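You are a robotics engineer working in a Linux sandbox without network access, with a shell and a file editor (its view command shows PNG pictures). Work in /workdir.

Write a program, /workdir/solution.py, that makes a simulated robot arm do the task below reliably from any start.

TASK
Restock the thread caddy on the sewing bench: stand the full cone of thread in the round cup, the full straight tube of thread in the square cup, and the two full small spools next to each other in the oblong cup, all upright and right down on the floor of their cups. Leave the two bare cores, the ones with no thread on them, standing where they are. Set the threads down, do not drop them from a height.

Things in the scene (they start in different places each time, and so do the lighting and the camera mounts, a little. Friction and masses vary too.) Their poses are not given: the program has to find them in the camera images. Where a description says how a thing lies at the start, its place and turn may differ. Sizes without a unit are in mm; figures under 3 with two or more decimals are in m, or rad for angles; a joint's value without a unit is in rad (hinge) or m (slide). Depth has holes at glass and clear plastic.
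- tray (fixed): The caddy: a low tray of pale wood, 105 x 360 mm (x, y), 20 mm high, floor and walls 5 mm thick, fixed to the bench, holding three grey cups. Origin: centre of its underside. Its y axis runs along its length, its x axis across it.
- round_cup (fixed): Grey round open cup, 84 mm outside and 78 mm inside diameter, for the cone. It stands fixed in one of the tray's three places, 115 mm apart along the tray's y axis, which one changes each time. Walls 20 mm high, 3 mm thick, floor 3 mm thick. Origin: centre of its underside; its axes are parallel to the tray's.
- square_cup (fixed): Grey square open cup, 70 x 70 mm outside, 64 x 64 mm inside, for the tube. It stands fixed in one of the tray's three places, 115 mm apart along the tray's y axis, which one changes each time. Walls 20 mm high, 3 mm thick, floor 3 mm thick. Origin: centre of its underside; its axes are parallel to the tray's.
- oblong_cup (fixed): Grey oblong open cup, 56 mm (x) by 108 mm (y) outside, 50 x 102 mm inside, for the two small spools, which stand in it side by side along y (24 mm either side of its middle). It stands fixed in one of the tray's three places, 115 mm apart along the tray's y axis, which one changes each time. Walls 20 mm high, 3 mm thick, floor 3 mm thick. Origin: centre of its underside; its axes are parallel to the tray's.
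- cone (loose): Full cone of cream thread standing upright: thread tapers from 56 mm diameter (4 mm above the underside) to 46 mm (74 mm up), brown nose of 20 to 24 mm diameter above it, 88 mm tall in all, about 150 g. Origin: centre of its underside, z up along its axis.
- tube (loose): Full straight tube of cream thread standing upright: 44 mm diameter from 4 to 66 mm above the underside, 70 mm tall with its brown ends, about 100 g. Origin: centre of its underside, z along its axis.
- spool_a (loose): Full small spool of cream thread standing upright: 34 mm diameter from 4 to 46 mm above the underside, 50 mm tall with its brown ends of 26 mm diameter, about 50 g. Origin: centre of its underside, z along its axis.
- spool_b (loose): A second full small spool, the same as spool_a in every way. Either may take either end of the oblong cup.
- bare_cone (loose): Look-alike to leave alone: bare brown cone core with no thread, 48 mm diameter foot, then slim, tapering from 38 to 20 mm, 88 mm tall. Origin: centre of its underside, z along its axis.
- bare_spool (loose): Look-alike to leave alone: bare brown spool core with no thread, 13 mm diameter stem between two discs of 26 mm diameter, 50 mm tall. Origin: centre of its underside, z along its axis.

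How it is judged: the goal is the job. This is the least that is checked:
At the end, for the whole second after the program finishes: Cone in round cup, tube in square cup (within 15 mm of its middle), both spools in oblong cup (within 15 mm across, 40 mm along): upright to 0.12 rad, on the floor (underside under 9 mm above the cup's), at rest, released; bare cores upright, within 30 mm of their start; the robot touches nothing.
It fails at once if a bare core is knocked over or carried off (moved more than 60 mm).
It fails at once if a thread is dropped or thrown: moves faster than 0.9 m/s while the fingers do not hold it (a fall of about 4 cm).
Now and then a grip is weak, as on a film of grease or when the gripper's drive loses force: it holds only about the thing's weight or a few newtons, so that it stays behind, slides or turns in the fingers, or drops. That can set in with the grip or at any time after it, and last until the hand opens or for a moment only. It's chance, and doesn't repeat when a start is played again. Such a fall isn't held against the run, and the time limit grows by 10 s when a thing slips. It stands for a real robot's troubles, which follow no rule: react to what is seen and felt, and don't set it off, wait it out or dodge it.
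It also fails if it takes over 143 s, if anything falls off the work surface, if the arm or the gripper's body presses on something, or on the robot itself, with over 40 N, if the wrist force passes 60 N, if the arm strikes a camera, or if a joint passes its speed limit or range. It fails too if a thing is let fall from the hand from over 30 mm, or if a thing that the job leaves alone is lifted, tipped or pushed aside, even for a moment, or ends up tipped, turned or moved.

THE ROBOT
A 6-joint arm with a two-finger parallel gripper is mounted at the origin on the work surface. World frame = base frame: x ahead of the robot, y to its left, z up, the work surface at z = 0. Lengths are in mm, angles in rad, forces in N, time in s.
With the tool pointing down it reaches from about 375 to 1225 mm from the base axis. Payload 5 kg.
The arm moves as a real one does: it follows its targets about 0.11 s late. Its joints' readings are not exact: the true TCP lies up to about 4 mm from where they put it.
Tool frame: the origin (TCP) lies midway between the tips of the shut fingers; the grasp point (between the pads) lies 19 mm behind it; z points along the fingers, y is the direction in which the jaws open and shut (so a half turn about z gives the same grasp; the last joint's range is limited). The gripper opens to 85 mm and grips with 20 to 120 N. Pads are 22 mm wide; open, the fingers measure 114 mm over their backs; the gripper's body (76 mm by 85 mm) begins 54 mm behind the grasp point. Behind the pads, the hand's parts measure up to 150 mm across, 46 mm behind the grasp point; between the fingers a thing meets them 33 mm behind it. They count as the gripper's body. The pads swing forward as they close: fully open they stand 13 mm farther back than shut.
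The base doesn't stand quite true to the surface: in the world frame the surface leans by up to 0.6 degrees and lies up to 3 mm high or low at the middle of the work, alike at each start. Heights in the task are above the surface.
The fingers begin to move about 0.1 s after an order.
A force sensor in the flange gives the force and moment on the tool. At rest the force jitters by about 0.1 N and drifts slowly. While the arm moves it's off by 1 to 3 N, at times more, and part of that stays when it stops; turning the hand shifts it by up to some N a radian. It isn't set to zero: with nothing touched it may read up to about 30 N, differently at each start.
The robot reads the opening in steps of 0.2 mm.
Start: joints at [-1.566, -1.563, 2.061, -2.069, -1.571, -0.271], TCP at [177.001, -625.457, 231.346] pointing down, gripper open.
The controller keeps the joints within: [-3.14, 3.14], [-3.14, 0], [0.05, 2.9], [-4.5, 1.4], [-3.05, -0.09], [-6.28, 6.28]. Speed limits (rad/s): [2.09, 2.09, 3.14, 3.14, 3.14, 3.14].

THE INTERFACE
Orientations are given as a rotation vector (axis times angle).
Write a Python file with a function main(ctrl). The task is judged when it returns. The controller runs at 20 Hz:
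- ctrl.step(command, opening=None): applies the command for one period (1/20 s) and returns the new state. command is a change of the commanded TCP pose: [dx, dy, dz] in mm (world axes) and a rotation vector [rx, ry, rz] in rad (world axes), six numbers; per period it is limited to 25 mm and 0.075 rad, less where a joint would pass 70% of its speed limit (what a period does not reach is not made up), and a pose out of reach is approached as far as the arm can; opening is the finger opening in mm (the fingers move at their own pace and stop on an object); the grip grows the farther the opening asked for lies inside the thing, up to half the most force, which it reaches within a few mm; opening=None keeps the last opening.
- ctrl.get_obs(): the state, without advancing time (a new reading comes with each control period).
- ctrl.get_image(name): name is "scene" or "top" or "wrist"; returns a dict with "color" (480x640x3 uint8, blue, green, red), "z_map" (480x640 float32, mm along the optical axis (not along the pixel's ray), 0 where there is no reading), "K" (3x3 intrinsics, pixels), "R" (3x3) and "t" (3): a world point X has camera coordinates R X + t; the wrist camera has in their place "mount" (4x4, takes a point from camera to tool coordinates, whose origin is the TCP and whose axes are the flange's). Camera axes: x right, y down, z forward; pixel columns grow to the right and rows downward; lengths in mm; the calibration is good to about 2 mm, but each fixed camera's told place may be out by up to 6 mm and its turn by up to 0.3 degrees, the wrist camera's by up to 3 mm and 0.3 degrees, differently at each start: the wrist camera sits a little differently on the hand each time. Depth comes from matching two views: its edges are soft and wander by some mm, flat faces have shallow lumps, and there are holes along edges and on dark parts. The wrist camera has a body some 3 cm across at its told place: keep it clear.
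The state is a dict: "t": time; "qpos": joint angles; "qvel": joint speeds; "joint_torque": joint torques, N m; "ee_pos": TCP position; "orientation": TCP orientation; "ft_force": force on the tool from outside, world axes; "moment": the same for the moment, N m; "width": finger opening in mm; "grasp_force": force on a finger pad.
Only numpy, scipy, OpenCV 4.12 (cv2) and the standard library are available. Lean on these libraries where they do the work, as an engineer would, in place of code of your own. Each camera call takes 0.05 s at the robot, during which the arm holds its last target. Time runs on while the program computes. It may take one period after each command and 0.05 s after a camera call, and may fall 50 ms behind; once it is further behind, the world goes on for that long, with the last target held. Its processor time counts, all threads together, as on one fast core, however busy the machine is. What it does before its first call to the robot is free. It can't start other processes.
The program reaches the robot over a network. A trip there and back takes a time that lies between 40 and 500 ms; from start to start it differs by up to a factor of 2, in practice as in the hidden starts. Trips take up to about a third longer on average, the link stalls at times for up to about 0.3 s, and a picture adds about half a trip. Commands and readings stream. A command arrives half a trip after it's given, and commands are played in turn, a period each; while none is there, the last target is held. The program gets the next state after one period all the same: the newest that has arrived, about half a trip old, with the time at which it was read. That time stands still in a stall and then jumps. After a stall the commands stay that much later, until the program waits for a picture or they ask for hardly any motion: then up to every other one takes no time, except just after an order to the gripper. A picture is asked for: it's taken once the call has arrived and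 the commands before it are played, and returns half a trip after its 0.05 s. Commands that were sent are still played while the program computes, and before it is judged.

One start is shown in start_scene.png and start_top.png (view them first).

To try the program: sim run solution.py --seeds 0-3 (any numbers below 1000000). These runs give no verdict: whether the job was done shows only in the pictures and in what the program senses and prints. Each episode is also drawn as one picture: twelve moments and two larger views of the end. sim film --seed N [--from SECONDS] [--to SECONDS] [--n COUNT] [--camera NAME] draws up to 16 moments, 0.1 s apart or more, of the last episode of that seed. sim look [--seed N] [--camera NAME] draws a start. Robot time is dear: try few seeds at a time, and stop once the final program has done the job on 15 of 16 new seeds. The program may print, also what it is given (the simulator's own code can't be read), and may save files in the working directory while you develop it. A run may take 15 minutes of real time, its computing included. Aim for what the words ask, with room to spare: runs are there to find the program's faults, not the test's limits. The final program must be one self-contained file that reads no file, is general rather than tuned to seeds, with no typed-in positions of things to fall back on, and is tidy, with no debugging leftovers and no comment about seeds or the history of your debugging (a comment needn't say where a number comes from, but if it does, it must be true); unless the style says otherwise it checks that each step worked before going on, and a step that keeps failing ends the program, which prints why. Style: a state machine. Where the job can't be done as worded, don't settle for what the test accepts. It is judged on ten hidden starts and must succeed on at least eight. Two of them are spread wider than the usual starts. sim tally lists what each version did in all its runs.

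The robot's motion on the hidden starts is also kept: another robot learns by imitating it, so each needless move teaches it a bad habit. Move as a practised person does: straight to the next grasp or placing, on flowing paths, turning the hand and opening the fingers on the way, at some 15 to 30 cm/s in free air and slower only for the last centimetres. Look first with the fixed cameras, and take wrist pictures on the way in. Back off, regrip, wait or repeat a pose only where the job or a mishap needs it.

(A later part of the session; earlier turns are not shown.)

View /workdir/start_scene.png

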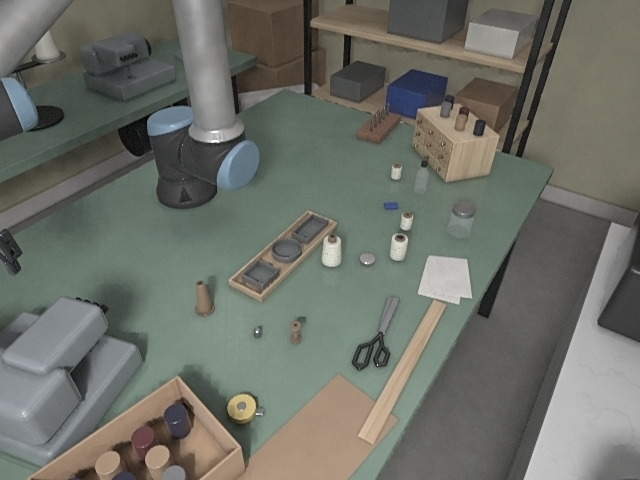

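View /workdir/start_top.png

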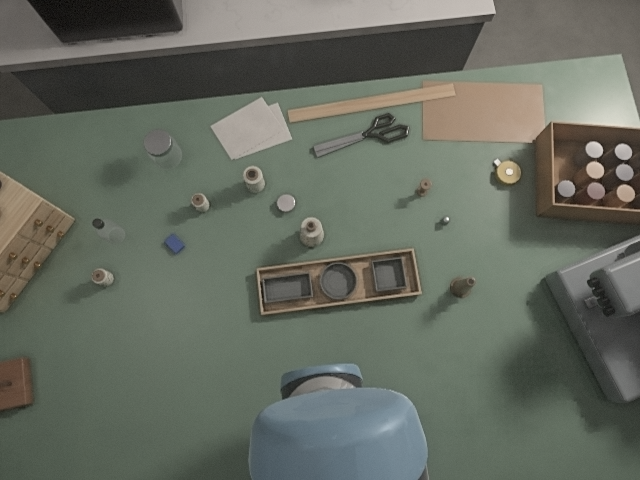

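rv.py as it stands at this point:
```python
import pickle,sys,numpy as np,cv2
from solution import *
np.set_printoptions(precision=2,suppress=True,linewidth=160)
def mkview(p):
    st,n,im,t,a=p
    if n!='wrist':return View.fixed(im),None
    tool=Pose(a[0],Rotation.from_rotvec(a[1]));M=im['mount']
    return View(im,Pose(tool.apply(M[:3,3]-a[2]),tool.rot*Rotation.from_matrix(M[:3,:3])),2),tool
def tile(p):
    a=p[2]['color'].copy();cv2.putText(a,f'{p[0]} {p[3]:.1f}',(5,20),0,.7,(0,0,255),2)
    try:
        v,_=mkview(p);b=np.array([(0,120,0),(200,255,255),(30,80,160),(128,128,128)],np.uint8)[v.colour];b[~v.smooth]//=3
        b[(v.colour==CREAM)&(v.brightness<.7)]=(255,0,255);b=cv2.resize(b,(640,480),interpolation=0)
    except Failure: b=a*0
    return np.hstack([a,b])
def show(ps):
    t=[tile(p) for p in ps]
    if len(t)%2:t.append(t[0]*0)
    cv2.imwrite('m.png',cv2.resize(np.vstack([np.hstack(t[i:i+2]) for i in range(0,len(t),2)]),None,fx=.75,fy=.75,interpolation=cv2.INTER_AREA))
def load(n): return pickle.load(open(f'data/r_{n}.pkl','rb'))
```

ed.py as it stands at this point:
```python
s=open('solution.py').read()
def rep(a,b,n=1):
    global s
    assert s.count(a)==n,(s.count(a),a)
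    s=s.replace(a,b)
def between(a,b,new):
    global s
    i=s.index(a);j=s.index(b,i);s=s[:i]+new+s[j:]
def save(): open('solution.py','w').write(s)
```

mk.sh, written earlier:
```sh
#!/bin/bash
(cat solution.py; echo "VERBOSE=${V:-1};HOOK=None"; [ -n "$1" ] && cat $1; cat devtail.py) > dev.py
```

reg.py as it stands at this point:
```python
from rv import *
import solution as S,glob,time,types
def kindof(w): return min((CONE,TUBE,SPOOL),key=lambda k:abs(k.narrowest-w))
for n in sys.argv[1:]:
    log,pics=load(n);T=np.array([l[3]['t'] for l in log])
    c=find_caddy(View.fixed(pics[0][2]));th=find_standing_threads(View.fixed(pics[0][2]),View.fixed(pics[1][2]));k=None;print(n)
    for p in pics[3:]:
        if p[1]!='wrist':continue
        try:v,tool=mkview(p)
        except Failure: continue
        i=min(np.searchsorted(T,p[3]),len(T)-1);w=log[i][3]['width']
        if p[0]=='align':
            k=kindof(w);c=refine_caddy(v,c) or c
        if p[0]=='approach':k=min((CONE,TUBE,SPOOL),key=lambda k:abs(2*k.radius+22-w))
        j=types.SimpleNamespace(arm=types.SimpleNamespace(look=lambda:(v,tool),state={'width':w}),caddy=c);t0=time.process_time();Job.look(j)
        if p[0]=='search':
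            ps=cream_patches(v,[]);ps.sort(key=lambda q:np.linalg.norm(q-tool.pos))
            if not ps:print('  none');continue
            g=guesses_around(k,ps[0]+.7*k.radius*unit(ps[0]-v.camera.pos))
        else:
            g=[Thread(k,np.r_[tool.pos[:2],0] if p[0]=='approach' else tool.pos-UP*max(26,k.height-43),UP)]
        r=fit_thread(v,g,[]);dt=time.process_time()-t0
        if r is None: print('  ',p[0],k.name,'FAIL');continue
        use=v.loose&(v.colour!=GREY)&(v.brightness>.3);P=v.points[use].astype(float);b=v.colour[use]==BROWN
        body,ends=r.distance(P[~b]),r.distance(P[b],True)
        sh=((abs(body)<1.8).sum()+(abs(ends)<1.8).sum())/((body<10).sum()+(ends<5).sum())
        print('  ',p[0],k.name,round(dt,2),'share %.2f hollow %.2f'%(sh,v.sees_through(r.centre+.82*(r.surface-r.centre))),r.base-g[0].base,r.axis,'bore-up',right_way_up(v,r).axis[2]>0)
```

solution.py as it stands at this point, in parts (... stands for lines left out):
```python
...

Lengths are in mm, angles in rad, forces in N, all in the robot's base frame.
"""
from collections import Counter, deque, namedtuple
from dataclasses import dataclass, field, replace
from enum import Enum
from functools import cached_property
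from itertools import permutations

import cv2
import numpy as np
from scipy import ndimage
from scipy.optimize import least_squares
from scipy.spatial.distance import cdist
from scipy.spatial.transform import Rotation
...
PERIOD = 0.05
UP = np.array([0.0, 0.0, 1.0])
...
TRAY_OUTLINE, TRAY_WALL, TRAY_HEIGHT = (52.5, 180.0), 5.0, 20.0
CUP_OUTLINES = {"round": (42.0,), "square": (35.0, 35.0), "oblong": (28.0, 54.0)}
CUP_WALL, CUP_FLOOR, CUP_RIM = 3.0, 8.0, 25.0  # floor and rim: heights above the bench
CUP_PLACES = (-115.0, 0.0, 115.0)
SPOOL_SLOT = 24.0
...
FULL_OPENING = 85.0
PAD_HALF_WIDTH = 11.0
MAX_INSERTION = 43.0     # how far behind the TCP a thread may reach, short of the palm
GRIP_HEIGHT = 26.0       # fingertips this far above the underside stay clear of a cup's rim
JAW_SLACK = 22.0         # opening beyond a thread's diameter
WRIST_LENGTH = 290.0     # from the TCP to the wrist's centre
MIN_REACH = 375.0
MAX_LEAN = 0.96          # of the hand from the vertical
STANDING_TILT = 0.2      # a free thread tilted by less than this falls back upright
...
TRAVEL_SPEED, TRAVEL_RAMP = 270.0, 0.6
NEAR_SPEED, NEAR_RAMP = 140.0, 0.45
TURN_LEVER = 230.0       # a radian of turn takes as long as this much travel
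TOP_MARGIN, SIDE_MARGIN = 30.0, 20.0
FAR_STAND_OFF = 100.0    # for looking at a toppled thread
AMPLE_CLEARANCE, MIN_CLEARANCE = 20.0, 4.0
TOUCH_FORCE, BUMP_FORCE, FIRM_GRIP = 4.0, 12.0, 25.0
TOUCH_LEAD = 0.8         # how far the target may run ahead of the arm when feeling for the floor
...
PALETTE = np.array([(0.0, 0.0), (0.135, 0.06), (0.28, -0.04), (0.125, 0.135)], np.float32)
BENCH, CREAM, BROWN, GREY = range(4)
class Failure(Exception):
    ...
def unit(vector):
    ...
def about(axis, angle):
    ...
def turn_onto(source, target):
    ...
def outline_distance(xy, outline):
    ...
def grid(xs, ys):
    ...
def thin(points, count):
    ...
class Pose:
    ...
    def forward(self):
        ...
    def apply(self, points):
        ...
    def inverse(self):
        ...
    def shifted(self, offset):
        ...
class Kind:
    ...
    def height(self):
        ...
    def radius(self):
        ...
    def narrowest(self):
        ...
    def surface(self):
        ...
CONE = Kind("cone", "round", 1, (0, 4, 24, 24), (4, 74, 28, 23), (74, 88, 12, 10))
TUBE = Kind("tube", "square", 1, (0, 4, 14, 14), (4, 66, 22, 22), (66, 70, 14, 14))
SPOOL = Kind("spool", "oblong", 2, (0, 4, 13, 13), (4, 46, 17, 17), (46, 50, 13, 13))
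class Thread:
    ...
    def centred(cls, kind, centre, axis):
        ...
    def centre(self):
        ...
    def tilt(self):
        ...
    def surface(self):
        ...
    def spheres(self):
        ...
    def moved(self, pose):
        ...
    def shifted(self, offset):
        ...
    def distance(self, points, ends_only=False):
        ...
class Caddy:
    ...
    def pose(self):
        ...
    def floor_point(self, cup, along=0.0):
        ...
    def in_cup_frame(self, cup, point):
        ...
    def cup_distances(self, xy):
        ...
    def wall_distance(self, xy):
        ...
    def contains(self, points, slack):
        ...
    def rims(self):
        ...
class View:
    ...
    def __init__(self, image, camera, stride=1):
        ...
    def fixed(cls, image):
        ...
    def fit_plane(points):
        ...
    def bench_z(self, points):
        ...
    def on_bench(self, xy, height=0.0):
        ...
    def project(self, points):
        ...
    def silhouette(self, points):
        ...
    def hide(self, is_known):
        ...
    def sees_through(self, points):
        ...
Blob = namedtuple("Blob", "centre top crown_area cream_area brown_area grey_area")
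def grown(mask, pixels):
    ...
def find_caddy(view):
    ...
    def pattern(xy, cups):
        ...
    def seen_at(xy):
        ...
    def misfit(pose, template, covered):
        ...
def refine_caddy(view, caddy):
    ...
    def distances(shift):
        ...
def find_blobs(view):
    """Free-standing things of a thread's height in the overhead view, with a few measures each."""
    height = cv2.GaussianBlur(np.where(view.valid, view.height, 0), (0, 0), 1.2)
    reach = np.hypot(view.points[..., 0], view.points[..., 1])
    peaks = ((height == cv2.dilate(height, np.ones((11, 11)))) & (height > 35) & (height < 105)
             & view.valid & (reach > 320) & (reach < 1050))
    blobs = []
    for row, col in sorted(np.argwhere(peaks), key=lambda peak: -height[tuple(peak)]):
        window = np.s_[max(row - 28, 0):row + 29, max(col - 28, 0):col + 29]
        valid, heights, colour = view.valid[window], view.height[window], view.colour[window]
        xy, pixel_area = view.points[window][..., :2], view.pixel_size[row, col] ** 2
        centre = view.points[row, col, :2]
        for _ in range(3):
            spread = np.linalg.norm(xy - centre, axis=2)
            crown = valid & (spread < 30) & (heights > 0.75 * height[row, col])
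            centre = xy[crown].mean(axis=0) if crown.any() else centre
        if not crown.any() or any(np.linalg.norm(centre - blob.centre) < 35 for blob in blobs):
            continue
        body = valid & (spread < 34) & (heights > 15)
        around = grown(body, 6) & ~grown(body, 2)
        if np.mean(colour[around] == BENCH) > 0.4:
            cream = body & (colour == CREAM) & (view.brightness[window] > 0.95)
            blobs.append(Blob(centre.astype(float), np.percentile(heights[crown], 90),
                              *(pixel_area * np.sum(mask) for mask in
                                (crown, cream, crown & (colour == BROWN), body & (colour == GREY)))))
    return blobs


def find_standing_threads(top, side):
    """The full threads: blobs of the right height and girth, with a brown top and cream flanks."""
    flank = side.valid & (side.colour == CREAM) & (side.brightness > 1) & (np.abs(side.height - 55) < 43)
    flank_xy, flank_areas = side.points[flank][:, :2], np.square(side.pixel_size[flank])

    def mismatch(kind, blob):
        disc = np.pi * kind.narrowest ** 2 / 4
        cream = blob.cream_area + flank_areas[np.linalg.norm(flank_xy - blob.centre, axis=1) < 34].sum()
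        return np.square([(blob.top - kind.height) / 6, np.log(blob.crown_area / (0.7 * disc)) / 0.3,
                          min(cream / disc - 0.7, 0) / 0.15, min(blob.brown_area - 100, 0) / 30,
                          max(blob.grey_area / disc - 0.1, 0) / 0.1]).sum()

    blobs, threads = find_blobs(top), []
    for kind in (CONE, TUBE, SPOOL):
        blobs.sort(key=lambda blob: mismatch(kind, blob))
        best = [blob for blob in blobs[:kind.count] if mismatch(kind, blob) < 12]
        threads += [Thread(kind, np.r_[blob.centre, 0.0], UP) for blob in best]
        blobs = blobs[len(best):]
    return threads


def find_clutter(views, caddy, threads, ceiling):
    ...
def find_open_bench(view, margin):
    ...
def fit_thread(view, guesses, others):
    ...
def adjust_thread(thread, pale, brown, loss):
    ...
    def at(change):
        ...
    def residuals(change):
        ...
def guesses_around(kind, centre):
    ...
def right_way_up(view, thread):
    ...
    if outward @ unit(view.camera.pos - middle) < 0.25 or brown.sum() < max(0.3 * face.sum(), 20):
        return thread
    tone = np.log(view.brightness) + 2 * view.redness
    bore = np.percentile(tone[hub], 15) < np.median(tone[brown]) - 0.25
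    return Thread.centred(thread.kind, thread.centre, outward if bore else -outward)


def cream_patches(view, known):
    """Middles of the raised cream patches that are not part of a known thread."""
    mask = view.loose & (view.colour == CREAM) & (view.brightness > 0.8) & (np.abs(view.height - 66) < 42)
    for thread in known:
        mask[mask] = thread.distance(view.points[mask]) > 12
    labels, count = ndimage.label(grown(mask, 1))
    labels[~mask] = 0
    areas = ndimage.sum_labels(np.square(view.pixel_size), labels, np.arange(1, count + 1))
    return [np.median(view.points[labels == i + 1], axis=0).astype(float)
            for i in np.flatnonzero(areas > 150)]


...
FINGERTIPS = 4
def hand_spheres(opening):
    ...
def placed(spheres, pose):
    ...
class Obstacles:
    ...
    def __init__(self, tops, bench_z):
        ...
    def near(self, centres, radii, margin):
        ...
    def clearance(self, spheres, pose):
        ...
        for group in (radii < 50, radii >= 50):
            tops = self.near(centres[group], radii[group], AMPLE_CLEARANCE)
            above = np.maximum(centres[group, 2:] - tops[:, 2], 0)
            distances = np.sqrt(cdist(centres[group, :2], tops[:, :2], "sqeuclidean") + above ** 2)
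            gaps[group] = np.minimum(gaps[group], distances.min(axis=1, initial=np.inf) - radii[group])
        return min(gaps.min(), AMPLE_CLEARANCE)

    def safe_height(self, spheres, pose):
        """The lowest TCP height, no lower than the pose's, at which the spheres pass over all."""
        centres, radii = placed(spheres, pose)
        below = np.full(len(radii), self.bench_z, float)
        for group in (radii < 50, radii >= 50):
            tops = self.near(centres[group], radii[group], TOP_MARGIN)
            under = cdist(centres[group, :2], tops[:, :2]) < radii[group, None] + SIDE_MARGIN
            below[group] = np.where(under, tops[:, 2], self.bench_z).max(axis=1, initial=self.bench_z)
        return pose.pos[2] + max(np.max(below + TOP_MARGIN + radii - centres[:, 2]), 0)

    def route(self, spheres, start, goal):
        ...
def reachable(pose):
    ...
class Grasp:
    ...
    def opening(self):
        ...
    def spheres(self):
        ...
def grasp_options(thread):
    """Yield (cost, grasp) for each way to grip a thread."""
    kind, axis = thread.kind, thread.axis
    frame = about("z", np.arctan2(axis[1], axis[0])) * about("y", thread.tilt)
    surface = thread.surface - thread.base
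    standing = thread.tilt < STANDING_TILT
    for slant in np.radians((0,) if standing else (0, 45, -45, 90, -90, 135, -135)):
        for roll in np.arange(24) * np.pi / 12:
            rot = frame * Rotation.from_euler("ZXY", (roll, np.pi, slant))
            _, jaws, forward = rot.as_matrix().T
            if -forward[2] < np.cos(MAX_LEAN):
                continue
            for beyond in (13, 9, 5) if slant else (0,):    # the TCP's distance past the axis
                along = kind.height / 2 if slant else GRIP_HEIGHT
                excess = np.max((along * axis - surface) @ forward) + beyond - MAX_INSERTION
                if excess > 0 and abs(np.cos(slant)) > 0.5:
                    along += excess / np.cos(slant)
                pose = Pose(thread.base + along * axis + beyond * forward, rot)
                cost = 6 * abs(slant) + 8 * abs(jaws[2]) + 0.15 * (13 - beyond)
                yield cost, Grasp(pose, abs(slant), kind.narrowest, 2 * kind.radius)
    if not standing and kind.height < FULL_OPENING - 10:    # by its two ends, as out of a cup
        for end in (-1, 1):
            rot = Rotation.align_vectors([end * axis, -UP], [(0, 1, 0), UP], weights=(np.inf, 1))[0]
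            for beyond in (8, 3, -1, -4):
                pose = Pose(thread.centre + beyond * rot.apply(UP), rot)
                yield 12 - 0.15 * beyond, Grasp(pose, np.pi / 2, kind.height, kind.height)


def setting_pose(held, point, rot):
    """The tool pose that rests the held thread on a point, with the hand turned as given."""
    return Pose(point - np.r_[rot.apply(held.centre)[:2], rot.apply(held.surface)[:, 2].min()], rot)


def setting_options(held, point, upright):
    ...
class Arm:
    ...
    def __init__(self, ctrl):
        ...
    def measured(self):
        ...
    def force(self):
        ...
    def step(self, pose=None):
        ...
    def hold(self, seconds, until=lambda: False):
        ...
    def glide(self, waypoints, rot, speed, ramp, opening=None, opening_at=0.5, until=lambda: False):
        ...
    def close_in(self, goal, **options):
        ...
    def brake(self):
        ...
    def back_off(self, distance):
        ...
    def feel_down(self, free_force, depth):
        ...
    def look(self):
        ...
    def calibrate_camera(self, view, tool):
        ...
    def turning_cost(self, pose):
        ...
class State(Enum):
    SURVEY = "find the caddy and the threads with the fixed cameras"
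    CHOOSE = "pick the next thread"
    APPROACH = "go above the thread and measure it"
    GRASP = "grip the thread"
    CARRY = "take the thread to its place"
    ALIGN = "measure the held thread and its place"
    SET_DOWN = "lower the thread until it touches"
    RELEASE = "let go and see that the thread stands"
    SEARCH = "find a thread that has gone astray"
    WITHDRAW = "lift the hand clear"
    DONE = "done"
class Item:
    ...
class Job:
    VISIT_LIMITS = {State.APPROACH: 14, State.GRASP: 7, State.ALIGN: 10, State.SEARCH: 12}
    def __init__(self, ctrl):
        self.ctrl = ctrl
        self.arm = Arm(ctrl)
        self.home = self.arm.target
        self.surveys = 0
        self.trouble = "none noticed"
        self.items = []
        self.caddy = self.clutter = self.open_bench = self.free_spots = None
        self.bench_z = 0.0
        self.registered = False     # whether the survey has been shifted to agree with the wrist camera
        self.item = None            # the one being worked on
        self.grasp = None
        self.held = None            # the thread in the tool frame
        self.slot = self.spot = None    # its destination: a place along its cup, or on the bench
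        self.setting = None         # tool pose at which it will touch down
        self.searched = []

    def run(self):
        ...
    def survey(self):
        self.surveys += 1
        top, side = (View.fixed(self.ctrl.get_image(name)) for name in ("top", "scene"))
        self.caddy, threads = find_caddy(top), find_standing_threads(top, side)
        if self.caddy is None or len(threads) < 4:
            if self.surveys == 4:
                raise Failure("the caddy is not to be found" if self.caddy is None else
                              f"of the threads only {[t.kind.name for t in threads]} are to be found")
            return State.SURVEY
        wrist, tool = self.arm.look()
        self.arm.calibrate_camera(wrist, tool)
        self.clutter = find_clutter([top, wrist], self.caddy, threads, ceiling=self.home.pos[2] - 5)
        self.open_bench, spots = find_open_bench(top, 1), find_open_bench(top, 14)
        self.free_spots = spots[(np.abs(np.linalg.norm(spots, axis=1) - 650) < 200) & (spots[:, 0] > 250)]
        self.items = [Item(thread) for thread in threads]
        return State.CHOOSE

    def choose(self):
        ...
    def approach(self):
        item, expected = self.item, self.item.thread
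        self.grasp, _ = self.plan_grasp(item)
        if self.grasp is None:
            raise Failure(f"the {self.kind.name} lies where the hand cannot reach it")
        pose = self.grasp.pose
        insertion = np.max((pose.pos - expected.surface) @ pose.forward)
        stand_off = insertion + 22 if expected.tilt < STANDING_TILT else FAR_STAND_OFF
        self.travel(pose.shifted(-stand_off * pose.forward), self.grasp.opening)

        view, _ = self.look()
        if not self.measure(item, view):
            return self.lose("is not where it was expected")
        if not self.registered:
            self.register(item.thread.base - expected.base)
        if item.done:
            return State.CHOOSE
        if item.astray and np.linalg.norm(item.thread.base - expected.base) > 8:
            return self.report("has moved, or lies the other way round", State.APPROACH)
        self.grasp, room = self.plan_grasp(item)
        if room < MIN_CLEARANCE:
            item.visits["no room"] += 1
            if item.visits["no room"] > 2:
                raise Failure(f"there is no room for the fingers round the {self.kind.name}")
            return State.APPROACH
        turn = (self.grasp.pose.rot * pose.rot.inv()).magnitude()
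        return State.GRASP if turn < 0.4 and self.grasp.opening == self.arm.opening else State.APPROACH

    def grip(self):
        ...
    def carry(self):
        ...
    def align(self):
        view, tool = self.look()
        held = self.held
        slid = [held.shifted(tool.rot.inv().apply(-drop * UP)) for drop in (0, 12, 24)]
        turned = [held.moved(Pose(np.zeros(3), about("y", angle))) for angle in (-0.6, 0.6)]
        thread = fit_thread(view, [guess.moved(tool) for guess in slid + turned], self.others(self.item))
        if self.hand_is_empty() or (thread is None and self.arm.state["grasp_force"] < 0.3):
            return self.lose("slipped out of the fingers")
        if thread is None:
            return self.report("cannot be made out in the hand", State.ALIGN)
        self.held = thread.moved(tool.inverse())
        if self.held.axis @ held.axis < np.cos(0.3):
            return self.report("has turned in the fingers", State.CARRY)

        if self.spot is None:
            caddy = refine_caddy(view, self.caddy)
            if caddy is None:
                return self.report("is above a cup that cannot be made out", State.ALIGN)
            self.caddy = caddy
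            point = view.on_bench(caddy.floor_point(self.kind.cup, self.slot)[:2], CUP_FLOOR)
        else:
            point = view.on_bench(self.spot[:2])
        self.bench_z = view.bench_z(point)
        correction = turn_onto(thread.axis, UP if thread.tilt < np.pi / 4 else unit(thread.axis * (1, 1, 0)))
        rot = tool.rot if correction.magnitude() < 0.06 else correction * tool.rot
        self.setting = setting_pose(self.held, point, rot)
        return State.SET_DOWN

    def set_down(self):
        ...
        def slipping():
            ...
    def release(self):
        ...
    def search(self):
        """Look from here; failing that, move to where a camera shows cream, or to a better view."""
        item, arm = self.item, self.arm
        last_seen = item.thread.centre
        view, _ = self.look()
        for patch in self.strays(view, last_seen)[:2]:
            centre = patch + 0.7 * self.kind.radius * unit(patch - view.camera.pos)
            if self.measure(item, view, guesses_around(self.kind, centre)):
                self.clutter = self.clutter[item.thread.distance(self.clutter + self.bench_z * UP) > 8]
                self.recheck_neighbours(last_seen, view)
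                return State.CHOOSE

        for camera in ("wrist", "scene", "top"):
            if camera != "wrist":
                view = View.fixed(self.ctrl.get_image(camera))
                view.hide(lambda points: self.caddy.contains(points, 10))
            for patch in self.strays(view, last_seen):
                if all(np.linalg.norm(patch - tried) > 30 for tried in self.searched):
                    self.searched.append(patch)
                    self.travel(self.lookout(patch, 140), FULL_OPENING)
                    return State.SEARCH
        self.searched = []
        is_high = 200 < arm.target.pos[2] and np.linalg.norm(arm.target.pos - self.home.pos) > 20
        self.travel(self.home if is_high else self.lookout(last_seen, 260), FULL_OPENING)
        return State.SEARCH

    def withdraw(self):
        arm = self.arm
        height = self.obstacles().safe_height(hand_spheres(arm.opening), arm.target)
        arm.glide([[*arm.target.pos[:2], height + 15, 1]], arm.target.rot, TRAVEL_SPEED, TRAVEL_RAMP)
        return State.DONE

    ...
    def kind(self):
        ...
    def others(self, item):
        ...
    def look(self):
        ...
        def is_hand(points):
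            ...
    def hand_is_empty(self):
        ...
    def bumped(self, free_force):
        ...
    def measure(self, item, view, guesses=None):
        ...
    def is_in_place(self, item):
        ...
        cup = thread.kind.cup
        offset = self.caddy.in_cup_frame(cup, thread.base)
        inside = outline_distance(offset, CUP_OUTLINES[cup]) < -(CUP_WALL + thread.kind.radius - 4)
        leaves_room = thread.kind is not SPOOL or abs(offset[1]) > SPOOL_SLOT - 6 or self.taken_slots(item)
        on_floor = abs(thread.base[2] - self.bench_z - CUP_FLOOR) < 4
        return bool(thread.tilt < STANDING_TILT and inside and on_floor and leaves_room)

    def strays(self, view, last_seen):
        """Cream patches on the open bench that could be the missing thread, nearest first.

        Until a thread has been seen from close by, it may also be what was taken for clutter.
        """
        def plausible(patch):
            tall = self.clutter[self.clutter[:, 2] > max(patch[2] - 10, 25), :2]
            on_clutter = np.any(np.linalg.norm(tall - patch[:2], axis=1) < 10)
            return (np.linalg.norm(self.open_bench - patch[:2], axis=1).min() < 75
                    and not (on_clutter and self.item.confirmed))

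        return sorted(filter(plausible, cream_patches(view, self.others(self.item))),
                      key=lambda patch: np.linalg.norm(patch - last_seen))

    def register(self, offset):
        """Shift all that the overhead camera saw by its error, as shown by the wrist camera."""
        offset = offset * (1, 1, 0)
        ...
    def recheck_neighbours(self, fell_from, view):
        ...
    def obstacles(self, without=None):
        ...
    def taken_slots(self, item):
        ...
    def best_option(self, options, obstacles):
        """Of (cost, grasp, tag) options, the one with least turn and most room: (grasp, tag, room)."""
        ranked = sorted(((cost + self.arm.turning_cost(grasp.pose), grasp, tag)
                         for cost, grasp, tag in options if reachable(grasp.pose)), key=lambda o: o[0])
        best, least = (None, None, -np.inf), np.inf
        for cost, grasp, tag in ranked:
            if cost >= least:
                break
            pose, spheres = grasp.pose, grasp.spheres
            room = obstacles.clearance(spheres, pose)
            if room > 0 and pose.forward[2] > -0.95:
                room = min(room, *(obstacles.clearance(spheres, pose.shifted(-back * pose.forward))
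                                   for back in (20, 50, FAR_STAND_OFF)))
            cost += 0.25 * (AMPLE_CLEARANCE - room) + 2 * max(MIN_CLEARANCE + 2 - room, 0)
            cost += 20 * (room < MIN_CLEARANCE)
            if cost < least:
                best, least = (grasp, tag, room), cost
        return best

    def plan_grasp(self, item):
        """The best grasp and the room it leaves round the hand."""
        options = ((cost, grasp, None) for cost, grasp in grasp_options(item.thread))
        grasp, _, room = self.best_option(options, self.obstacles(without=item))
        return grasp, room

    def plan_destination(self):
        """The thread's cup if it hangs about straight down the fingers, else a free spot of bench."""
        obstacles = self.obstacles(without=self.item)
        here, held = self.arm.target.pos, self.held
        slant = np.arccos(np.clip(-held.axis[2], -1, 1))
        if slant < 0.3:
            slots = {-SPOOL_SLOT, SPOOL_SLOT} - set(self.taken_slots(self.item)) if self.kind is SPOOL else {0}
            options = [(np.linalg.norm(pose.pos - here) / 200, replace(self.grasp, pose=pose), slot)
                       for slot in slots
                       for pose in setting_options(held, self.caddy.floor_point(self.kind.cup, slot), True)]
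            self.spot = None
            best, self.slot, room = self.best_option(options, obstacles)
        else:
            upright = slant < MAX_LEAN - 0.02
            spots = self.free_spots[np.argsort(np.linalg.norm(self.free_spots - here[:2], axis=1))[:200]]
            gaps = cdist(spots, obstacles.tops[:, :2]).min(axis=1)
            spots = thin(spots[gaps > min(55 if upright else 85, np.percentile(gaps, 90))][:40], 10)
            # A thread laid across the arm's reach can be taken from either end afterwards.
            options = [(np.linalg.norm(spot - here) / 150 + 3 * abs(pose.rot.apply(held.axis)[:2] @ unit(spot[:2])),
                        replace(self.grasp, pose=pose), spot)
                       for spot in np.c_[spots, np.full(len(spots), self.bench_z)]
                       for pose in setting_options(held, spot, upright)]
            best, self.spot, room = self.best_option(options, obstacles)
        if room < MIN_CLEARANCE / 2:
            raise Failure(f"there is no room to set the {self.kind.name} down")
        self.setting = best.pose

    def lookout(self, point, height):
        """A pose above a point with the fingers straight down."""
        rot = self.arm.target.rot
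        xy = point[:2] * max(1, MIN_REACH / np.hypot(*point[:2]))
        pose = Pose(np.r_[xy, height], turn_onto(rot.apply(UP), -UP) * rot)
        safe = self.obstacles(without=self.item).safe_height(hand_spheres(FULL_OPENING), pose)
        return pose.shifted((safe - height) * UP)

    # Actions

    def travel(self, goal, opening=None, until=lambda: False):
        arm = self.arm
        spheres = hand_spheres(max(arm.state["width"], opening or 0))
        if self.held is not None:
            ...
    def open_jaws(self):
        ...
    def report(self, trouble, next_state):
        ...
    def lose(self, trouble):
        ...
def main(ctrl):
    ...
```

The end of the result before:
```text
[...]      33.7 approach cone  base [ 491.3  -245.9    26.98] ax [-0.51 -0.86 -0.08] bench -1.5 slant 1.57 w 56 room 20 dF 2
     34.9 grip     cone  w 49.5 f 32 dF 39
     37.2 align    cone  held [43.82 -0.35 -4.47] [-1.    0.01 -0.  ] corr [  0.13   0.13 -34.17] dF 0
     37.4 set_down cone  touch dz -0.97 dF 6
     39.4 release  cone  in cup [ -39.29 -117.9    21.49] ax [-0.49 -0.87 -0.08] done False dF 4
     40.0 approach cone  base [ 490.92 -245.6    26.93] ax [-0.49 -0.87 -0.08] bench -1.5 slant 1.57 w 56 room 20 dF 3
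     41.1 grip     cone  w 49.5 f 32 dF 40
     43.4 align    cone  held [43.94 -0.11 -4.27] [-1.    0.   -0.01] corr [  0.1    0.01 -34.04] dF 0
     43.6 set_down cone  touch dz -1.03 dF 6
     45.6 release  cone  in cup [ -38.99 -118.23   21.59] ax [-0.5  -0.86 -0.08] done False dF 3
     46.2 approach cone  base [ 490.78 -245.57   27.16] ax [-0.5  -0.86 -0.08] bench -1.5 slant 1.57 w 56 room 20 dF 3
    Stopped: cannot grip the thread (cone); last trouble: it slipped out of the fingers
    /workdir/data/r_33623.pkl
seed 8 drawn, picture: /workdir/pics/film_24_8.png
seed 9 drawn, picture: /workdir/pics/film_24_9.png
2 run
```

```bash
cd /workdir; python3 - <<'E'
from rv import *
a=[p for p in load(36769)[1] if p[3]>26]
show(a[:8])
E
```

View /workdir/m.png

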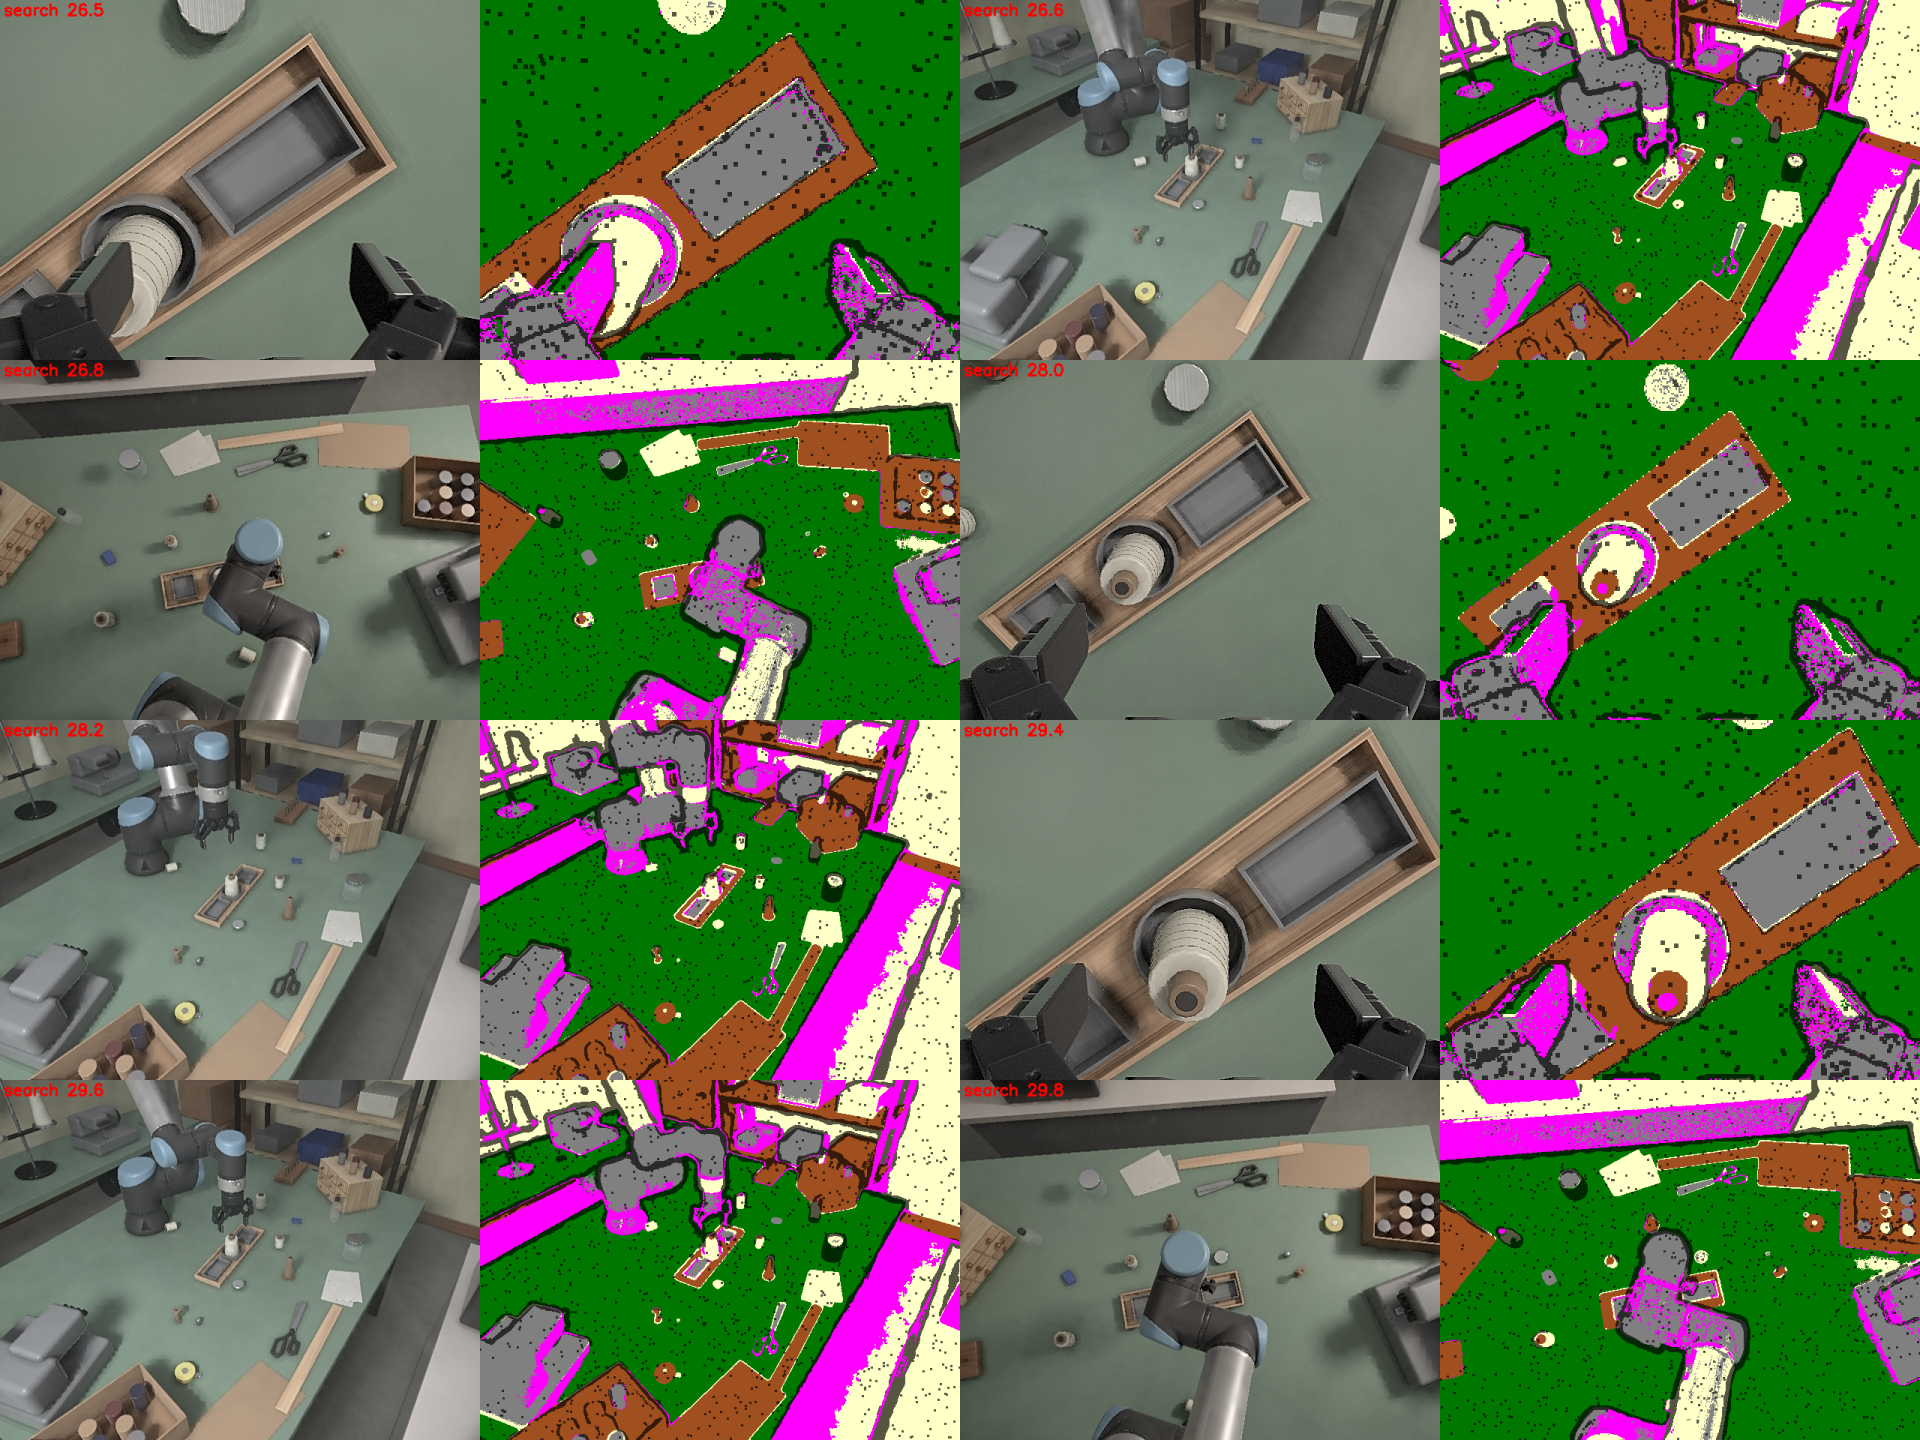

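```bash
cd /workdir; python3 - <<'E'
from ed import *
rep("from itertools import permutations","from itertools import islice, permutations")
rep("cost = 6 * abs(slant) + 8","cost = 7 * slant ** 2 + 8")
rep("yield 12 - 0.15 * beyond","yield 20 - 0.15 * beyond")
rep("cost += 20 * (room < MIN_CLEARANCE)","cost += 50 * (room < MIN_CLEARANCE)")
rep('''def setting_pose(''','''def can_be_stood_up(thread, obstacles):
    """Whether a lying thread can be gripped at 45 degrees from either end."""
    spheres = hand_spheres(2 * thread.kind.radius + JAW_SLACK)
    for end in (-1, 1):
        forward = unit(end * thread.axis - UP)
        rot = Rotation.align_vectors([forward, UP], [UP, (1, 0, 0)], weights=(np.inf, 1))[0]
        pose = Pose(thread.centre + 10 * UP, rot)
        if not reachable(pose) or obstacles.approach_clearance(spheres, pose) < 12:
            return False
    return True


def setting_pose(''')
rep('''    def safe_height(self''','''    def approach_clearance(self, spheres, pose):
        """The clearance at a pose and, if the hand leans, on the way there along the fingers."""
        room = self.clearance(spheres, pose)
        if room > 0 and pose.forward[2] > -0.95:
            for back in (20, 50, FAR_STAND_OFF):
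                room = min(room, self.clearance(spheres, pose.shifted(-back * pose.forward)))
        return room

    def safe_height(self''')
between("            pose, spheres = grasp.pose, grasp.spheres","            cost += 0.25",'''            room = obstacles.approach_clearance(grasp.spheres, grasp.pose)
''')
between("    def plan_destination(self):","    def lookout(",'''    def plan_destination(self):
        """The thread's cup if it hangs about straight down the fingers, else a free spot of bench."""
        obstacles = self.obstacles(without=self.item)
        slant = np.arccos(np.clip(-self.held.axis[2], -1, 1))
        if slant < 0.3:
            self.spot = None
            best, self.slot, room = self.best_option(self.cup_options(), obstacles)
        else:
            options = self.bench_options(obstacles, upright=slant < MAX_LEAN - 0.02)
            best, self.spot, room = self.best_option(options, obstacles)
        if room < MIN_CLEARANCE / 2:
            raise Failure(f"there is no room to set the {self.kind.name} down")
        self.setting = best.pose

    def cup_options(self):
        slots = {-SPOOL_SLOT, SPOOL_SLOT} - set(self.taken_slots(self.item)) if self.kind is SPOOL else {0}
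        return [(np.linalg.norm(pose.pos - self.arm.target.pos) / 200, replace(self.grasp, pose=pose), slot)
                for slot in slots
                for pose in setting_options(self.held, self.caddy.floor_point(self.kind.cup, slot), True)]

    def bench_options(self, obstacles, upright):
        here = self.arm.target.pos
        spots = self.free_spots[np.argsort(np.linalg.norm(self.free_spots - here[:2], axis=1))[:250]]
        gaps = cdist(spots, obstacles.tops[:, :2]).min(axis=1)
        spots = spots[gaps > min(55 if upright else 75, np.percentile(gaps, 90))]
        spots = thin(spots[:40], 10) if upright else thin(spots, 16)
        options = [(np.linalg.norm(spot - here) / 150, replace(self.grasp, pose=pose), spot)
                   for spot in np.c_[spots, np.full(len(spots), self.bench_z)]
                   for pose in setting_options(self.held, spot, upright)]
        if upright:
            return options
        options.sort(key=lambda option: option[0] + self.arm.turning_cost(option[1].pose))
        useful = (option for option in options if can_be_stood_up(self.held.moved(option[1].pose), obstacles))
        return list(islice(useful, 8)) or options

''')
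# search
between("        for camera in (\"wrist\", \"scene\", \"top\"):","    def withdraw(",'''        for camera in ("wrist", "scene", "top"):
            if camera != "wrist":
                view = View.fixed(self.ctrl.get_image(camera))
                view.hide(lambda points: self.caddy.contains(points, 10))
            for patch in self.strays(view, last_seen, margin=12 if camera == "wrist" else 25):
                if all(np.linalg.norm(patch - tried) > 30 for tried in self.searched):
                    self.searched.append(patch)
                    self.travel(self.lookout(patch, 140), FULL_OPENING)
                    return State.SEARCH
        if not self.lookouts:
            raise Failure(f"the {self.kind.name} is nowhere on the bench within reach")
        self.travel(self.lookouts.pop(0), FULL_OPENING)
        return State.SEARCH

''')
rep("self.strays(view, last_seen)[:2]","self.strays(view, last_seen, margin=8)[:2]")
rep("def strays(self, view, last_seen):","def strays(self, view, last_seen, margin):")
rep("cream_patches(view, self.others(self.item))","cream_patches(view, self.others(self.item), margin)")
rep('''def cream_patches(view, known):
    """Middles of the raised cream patches that are not part of a known thread."""''','''def cream_patches(view, known, margin):
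    """Middles of the raised cream patches that are not within the margin of a known thread."""''')
rep("thread.distance(view.points[mask]) > 12","thread.distance(view.points[mask]) > margin")
rep('''        self.searched = []
        self.report(trouble''','''        self.searched, self.lookouts = [], [self.lookout(item.thread.centre, 260), self.home]
        self.report(trouble''')
rep('''        self.searched = []

    def run''','''        self.searched = []          # places already looked at in the present search
        self.lookouts = []          # wider views still to be tried in it

    def run''')
# survey
rep("np.mean(colour[around] == BENCH) > 0.4","np.mean((colour[around] == BENCH) | (valid & (heights < 8))[around]) > 0.4")
rep("def find_standing_threads(top, side):","def find_standing_threads(top, side, tolerance):")
rep("mismatch(kind, blob) < 12]","mismatch(kind, blob) < tolerance]")
rep("find_standing_threads(top, side)\n","find_standing_threads(top, side, 12 * self.surveys)\n")
rep('''        stand_off = insertion + 22 if expected.tilt < STANDING_TILT else FAR_STAND_OFF
''','''        gap = 22 if self.registered else 40
        stand_off = insertion + gap if expected.tilt < STANDING_TILT else FAR_STAND_OFF
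''')
rep('''        turned = [held.moved(Pose(np.zeros(3), about("y", angle))) for angle in (-0.6, 0.6)]''','''        turned = [held.moved(Pose(np.zeros(3), about("y", angle))) for angle in (-0.5, 0.5, -1, 1)]''')
import ed;ed.save()
E
sed -i 's/find_standing_threads(View.fixed(pics\[0\]\[2\]),View.fixed(pics\[1\]\[2\]))/0/; s/cream_patches(v,\[\])/cream_patches(v,[],8)/' reg.py
./mk.sh i1.py;  sim run dev.py --seeds 9,11,12 | cut -c1-160 | grep -v -e survey -e ' carry ' -e ' grip ' -e set_down
```

```text
seed 9: stopped at 12.27 s: the force at the wrist passed 60 N (12.27 s, 0.39 s of it while the program computed)
  peaks (forces smoothed over 0.04 s; joint_speed as a share of its limit): {'wrist_N': 67.1, 'joint_speed': 0.26}
  printed:
      0.7 approach cone  base [ 391.36 -299.3    -1.59] ax [0. 0. 1.] bench -2.3 slant 0.00 w 56 room 20 dF 3
    6.2 s: the cone slipped out of the fingers
      6.8 search   cone  in cup [-32.11 -43.28  18.31] ax [-0.07 -0.13  0.99] done False dF 0
      7.1 approach cone  base [ 490.18 -170.18   22.86] ax [-0.06 -0.14  0.99] bench -1.3 slant 0.00 w 56 room 20 dF 3
     11.3 align    cone  held [ 0.29 -0.35 45.21] [-0.01  0.01 -1.  ] corr [ -1.26  -0.46 -49.51] dF 0
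    /workdir/data/r_33623.pkl
seed 11: ran (100.36 s, 2.04 s of it while the program computed)
  peaks (forces smoothed over 0.04 s; joint_speed as a share of its limit): {'wrist_N': 18.98, 'joint_speed': 0.69}
  printed:
      0.7 approach spool base [ 351.19 -280.7    -2.61] ax [0. 0. 1.] bench -2.7 slant 0.00 w 34 room 20 dF 3
    5.9 s: the spool slipped out of the fingers
      6.6 search   spool in cup [ 2.47  1.27 19.76] ax [ 0.26  0.97 -0.  ] done False dF 0
      6.8 approach spool base [439.6  -48.39  24.5 ] ax [ 0.27  0.96 -0.  ] bench -0.2 slant 1.57 w 50 room 9 dF 3
     11.6 align    spool held [-0.05 25.53  4.98] [-0.   -1.   -0.01] corr [  0.24   0.48 -34.42] dF 0
     13.8 release  spool in cup [125.76 -57.82  10.94] ax [0.25 0.97 0.  ] done False dF 13
     14.2 approach spool base [ 549.38 -129.56   16.84] ax [0.26 0.97 0.  ] bench 0.1 slant 0.79 w 34 room 7 dF 3
     20.4 align    spool held [17.78  0.59 13.06] [-0.71 -0.02 -0.7 ] corr [  0.06  -0.37 -35.32] dF 0
     22.4 release  spool in cup [127.02 -34.46  -5.97] ax [0. 0. 1.] done False dF 18
     22.9 approach spool base [ 555.31 -107.47   -0.61] ax [0. 0. 1.] bench -0.6 slant 0.00 w 34 room 20 dF 3
     26.9 align    spool held [-0.34  0.1  26.07] [-0. -0. -1.] corr [  0.75   0.13 -49.99] dF 0
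     28.4 release  spool in cup [  0.37 -23.97   0.61] ax [0. 0. 1.] done True dF 19
     28.9 approach cone  base [597.19 133.09   1.64] ax [0. 0. 1.] bench 1.5 slant 0.00 w 56 room 20 dF 2
    33.4 s: the cone slipped out of the fingers
     34.1 search   cone  in cup [90.19 26.45 22.18] ax [ 0.99 -0.15 -0.07] done False dF 0
     34.3 approach cone  base [553.65  74.37  28.58] ax [ 0.98 -0.16 -0.07] bench 1.0 slant 1.57 w 56 room 20 dF 3
     39.6 align    cone  held [44.54 -0.27 -4.23] [-1.  0. -0.] corr [  0.56   0.02 -33.14] dF 0
     42.0 release  cone  in cup [ 56.32 165.94  22.86] ax [ 0.97 -0.25 -0.06] done False dF 5
     42.5 approach cone  base [544.07 218.08  29.79] ax [ 0.96 -0.26 -0.07] bench 2.1 slant 0.79 w 56 room 16 dF 3
     47.9 align    cone  held [31.44  0.03 27.28] [-0.7  -0.   -0.71] corr [ -0.32   0.11 -33.64] dF 0
     49.7 release  cone  in cup [ 98.8  162.5   -4.57] ax [0. 0. 1.] done False dF 9
     50.3 approach cone  base [586.04 206.42   2.2 ] ax [0. 0. 1.] bench 2.0 slant 0.00 w 56 room 20 dF 3
     54.7 align    cone  held [ 0.14  0.69 45.51] [ 0.   -0.01 -1.  ] corr [  2.15   0.75 -49.51] dF 0
     56.2 release  cone  in cup [0.16 0.32 0.52] ax [0. 0. 1.] done True dF 18
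     56.7 approach tube  base [ 664.88 -207.52   -0.62] ax [0. 0. 1.] bench -0.7 slant 0.00 w 44 room 20 dF 3
    62.0 s: the tube slipped out of the fingers
     62.7 search   tube  in cup [24.81  7.11 17.32] ax [-0.86  0.36  0.35] done False dF 0
     62.9 approach tube  base [ 442.14 -157.78   24.37] ax [-0.86  0.35  0.36] bench -1.4 slant 1.57 w 44 room 8 dF 3
     67.3 align    tube  held [-34.44  -0.1   -4.6 ] [ 1. -0.  0.] corr [  0.59   0.03 -34.6 ] dF 0
     69.3 release  tube  in cup [160.41 -18.6   12.41] ax [-0.97  0.25 -0.  ] done False dF 13
     69.7 approach tube  base [ 569.23 -210.67   20.16] ax [-0.97  0.26 -0.01] bench -1.7 slant 0.79 w 44 room 13 dF 5
     75.0 align    tube  held [-24.54  -0.01  20.56] [ 0.7  -0.   -0.71] corr [  0.45  -0.03 -33.76] dF 0
     76.8 release  tube  in cup [125.79 -16.53  -8.7 ] ax [0. 0. 1.] done False dF 15
     77.3 approach tube  base [ 537.32 -201.04   -1.02] ax [0. 0. 1.] bench -1.2 slant 0.00 w 44 room 20 dF 4
    81.1 s: the tube slipped out of the fingers
     81.7 search   tube  in cup [125.78 -15.35  -8.56] ax [0. 0. 1.] done False dF 0
     81.9 approach tube  base [ 536.47 -199.88   -1.12] ax [0. 0. 1.] bench -1.1 slant 0.00 w 44 room 20 dF 2
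     85.5 align    tube  held [ 0.04  0.09 27.12] [-0. -0. -1.] corr [  0.05  -0.75 -53.29] dF 0
     87.0 release  tube  in cup [ 0.43 -0.18  0.16] ax [0. 0. 1.] done True dF 20
     87.5 approach spool base [389.68 409.52   3.06] ax [0. 0. 1.] bench 2.9 slant 0.00 w 34 room 20 dF 3
    94.5 s: the spool slipped out of the fingers
     95.2 search   spool in cup [ -7.25 -11.8   18.37] ax [0.17 0.99 0.01] done False dF 0
     95.4 approach spool base [428.34 -58.62  23.94] ax [0.18 0.98 0.01] bench -0.3 slant 1.57 w 34 room -1 dF 2
     97.1 approach spool base [428.46 -58.26  24.5 ] ax [0.18 0.98 0.01] bench 0.1 slant 1.57 w 34 room -1 dF 1
    Stopped: there is no room for the fingers round the spool
    /workdir/data/r_93138.pkl
seed 12: ran (93.84 s, 1.93 s of it while the program computed)
  peaks (forces smoothed over 0.04 s; joint_speed as a share of its limit): {'wrist_N': 18.6, 'joint_speed': 0.63}
  printed:
      0.9 approach spool base [583.93 -89.28   3.  ] ax [0. 0. 1.] bench 3.0 slant 0.00 w 34 room 20 dF 3
    7.0 s: the spool slipped out of the fingers
      7.7 search   spool in cup [160.59  -6.35  10.38] ax [-0.84  0.54  0.01] done False dF 0
      7.9 approach spool base [623.7  -63.59  20.59] ax [-0.83  0.55 -0.01] bench 3.5 slant 1.57 w 50 room 16 dF 3
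     12.5 align    spool held [  0.33 -25.21  -2.02] [-0.    1.   -0.01] corr [ -0.02   0.39 -34.27] dF 0
     14.9 release  spool in cup [231.67 -29.73   9.35] ax [-0.87  0.5  -0.01] done False dF 7
    18.1 s: the spool has moved, or lies the other way round
     15.5 approach spool base [643.99 -73.17  18.85] ax [ 0.87 -0.49  0.01] bench 2.5 slant 0.79 w 34 room 8 dF 3
     18.1 approach spool base [646.09 -74.34  19.74] ax [ 0.87 -0.5  -0.01] bench 3.0 slant 0.79 w 34 room 7 dF 2
     24.2 align    spool held [-17.6    0.75  13.39] [ 0.7  -0.02 -0.72] corr [ -0.05   0.3  -34.77] dF 0
     26.6 release  spool in cup [207.43 -19.8   -8.67] ax [0. 0. 1.] done False dF 9
     27.2 approach spool base [667.75 -86.97   3.32] ax [0. 0. 1.] bench 3.3 slant 0.00 w 34 room 20 dF 2
     31.6 align    spool held [ 0.75  0.37 26.36] [-0.02 -0.01 -1.  ] corr [ -0.95  -4.68 -51.71] dF 0
     33.6 release  spool in cup [  0.12 -23.94  -0.21] ax [0. 0. 1.] done True dF 14
     34.1 approach tube  base [678.9   86.37   4.83] ax [0. 0. 1.] bench 4.9 slant 0.00 w 44 room 20 dF 3
    39.1 s: the tube slipped out of the fingers
     39.8 search   tube  in cup [21.82 -5.76 19.83] ax [-0.72  0.61  0.33] done False dF 0
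     40.1 approach tube  base [497.96  62.78  30.72] ax [-0.72  0.61  0.33] bench 4.1 slant 0.79 w 44 room 9 dF 3
     45.2 align    tube  held [24.75  0.07 21.15] [-0.71 -0.01 -0.71] corr [  0.38  -0.89 -34.2 ] dF 0
     47.4 release  tube  in cup [ 47.13 120.07  -7.14] ax [0. 0. 1.] done False dF 11
     48.0 approach tube  base [540.41 183.66   4.98] ax [0. 0. 1.] bench 4.9 slant 0.00 w 44 room 20 dF 3
     52.4 align    tube  held [-0.23 -0.62 27.31] [-0.01  0.01 -1.  ] corr [  0.85  -0.12 -50.45] dF 0
     54.2 release  tube  in cup [0.02 0.11 0.18] ax [0. 0. 1.] done True dF 15
     54.7 approach cone  base [582.07 358.78   6.74] ax [0. 0. 1.] bench 6.7 slant 0.00 w 56 room 20 dF 2
    61.1 s: the cone slipped out of the fingers
     61.7 search   cone  in cup [ 0.87  5.64 -4.98] ax [-0.  0.  1.] done False dF 4
     63.6 search   cone  in cup [  11.08 -219.98   16.5 ] ax [ 0.07  1.   -0.06] done False dF 0
     63.9 approach cone  base [ 434.43 -376.49   27.92] ax [ 0.07  1.   -0.07] bench 0.2 slant 0.79 w 56 room 16 dF 2
     69.7 align    cone  held [31.15 -0.28 27.59] [-0.71  0.   -0.71] corr [ -0.84  -0.54 -35.01] dF 0
     72.0 release  cone  in cup [   2.41 -189.12  -12.29] ax [0. 0. 1.] done False dF 17
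     72.6 approach cone  base [ 430.45 -346.31    0.68] ax [0. 0. 1.] bench 0.6 slant 0.00 w 56 room 20 dF 3
     77.2 align    cone  held [-0.51 -0.19 45.65] [ 0. -0. -1.] corr [ -2.25  -0.75 -52.8 ] dF 0
     78.9 release  cone  in cup [ 0.18 -0.07  0.32] ax [0. 0. 1.] done True dF 14
     79.5 approach spool base [461.36 -68.56  10.52] ax [0. 0. 1.] bench 2.5 slant 0.00 w 34 room 11 dF 3
     81.0 approach spool base [488.71 419.23   6.67] ax [0. 0. 1.] bench 6.6 slant 0.00 w 34 room 20 dF 2
    87.4 s: the spool slipped out of the fingers
     88.1 search   spool in cup [ 2.92 10.19 14.25] ax [-0.35  0.82  0.45] done False dF 0
     88.4 approach spool base [467.9  -34.03  23.56] ax [-0.35  0.82  0.45] bench 3.3 slant 0.79 w 34 room 3 dF 3
     90.4 approach spool base [467.57 -33.66  23.77] ax [-0.35  0.82  0.46] bench 3.7 slant 0.79 w 34 room 4 dF 1
    Stopped: there is no room for the fingers round the spool
    /workdir/data/r_29257.pkl
seed 9 drawn, picture: /workdir/pics/film_27_9.png
seed 11 drawn, picture: /workdir/pics/film_27_11.png
seed 12 drawn, picture: /workdir/pics/film_27_12.png
3 run
```

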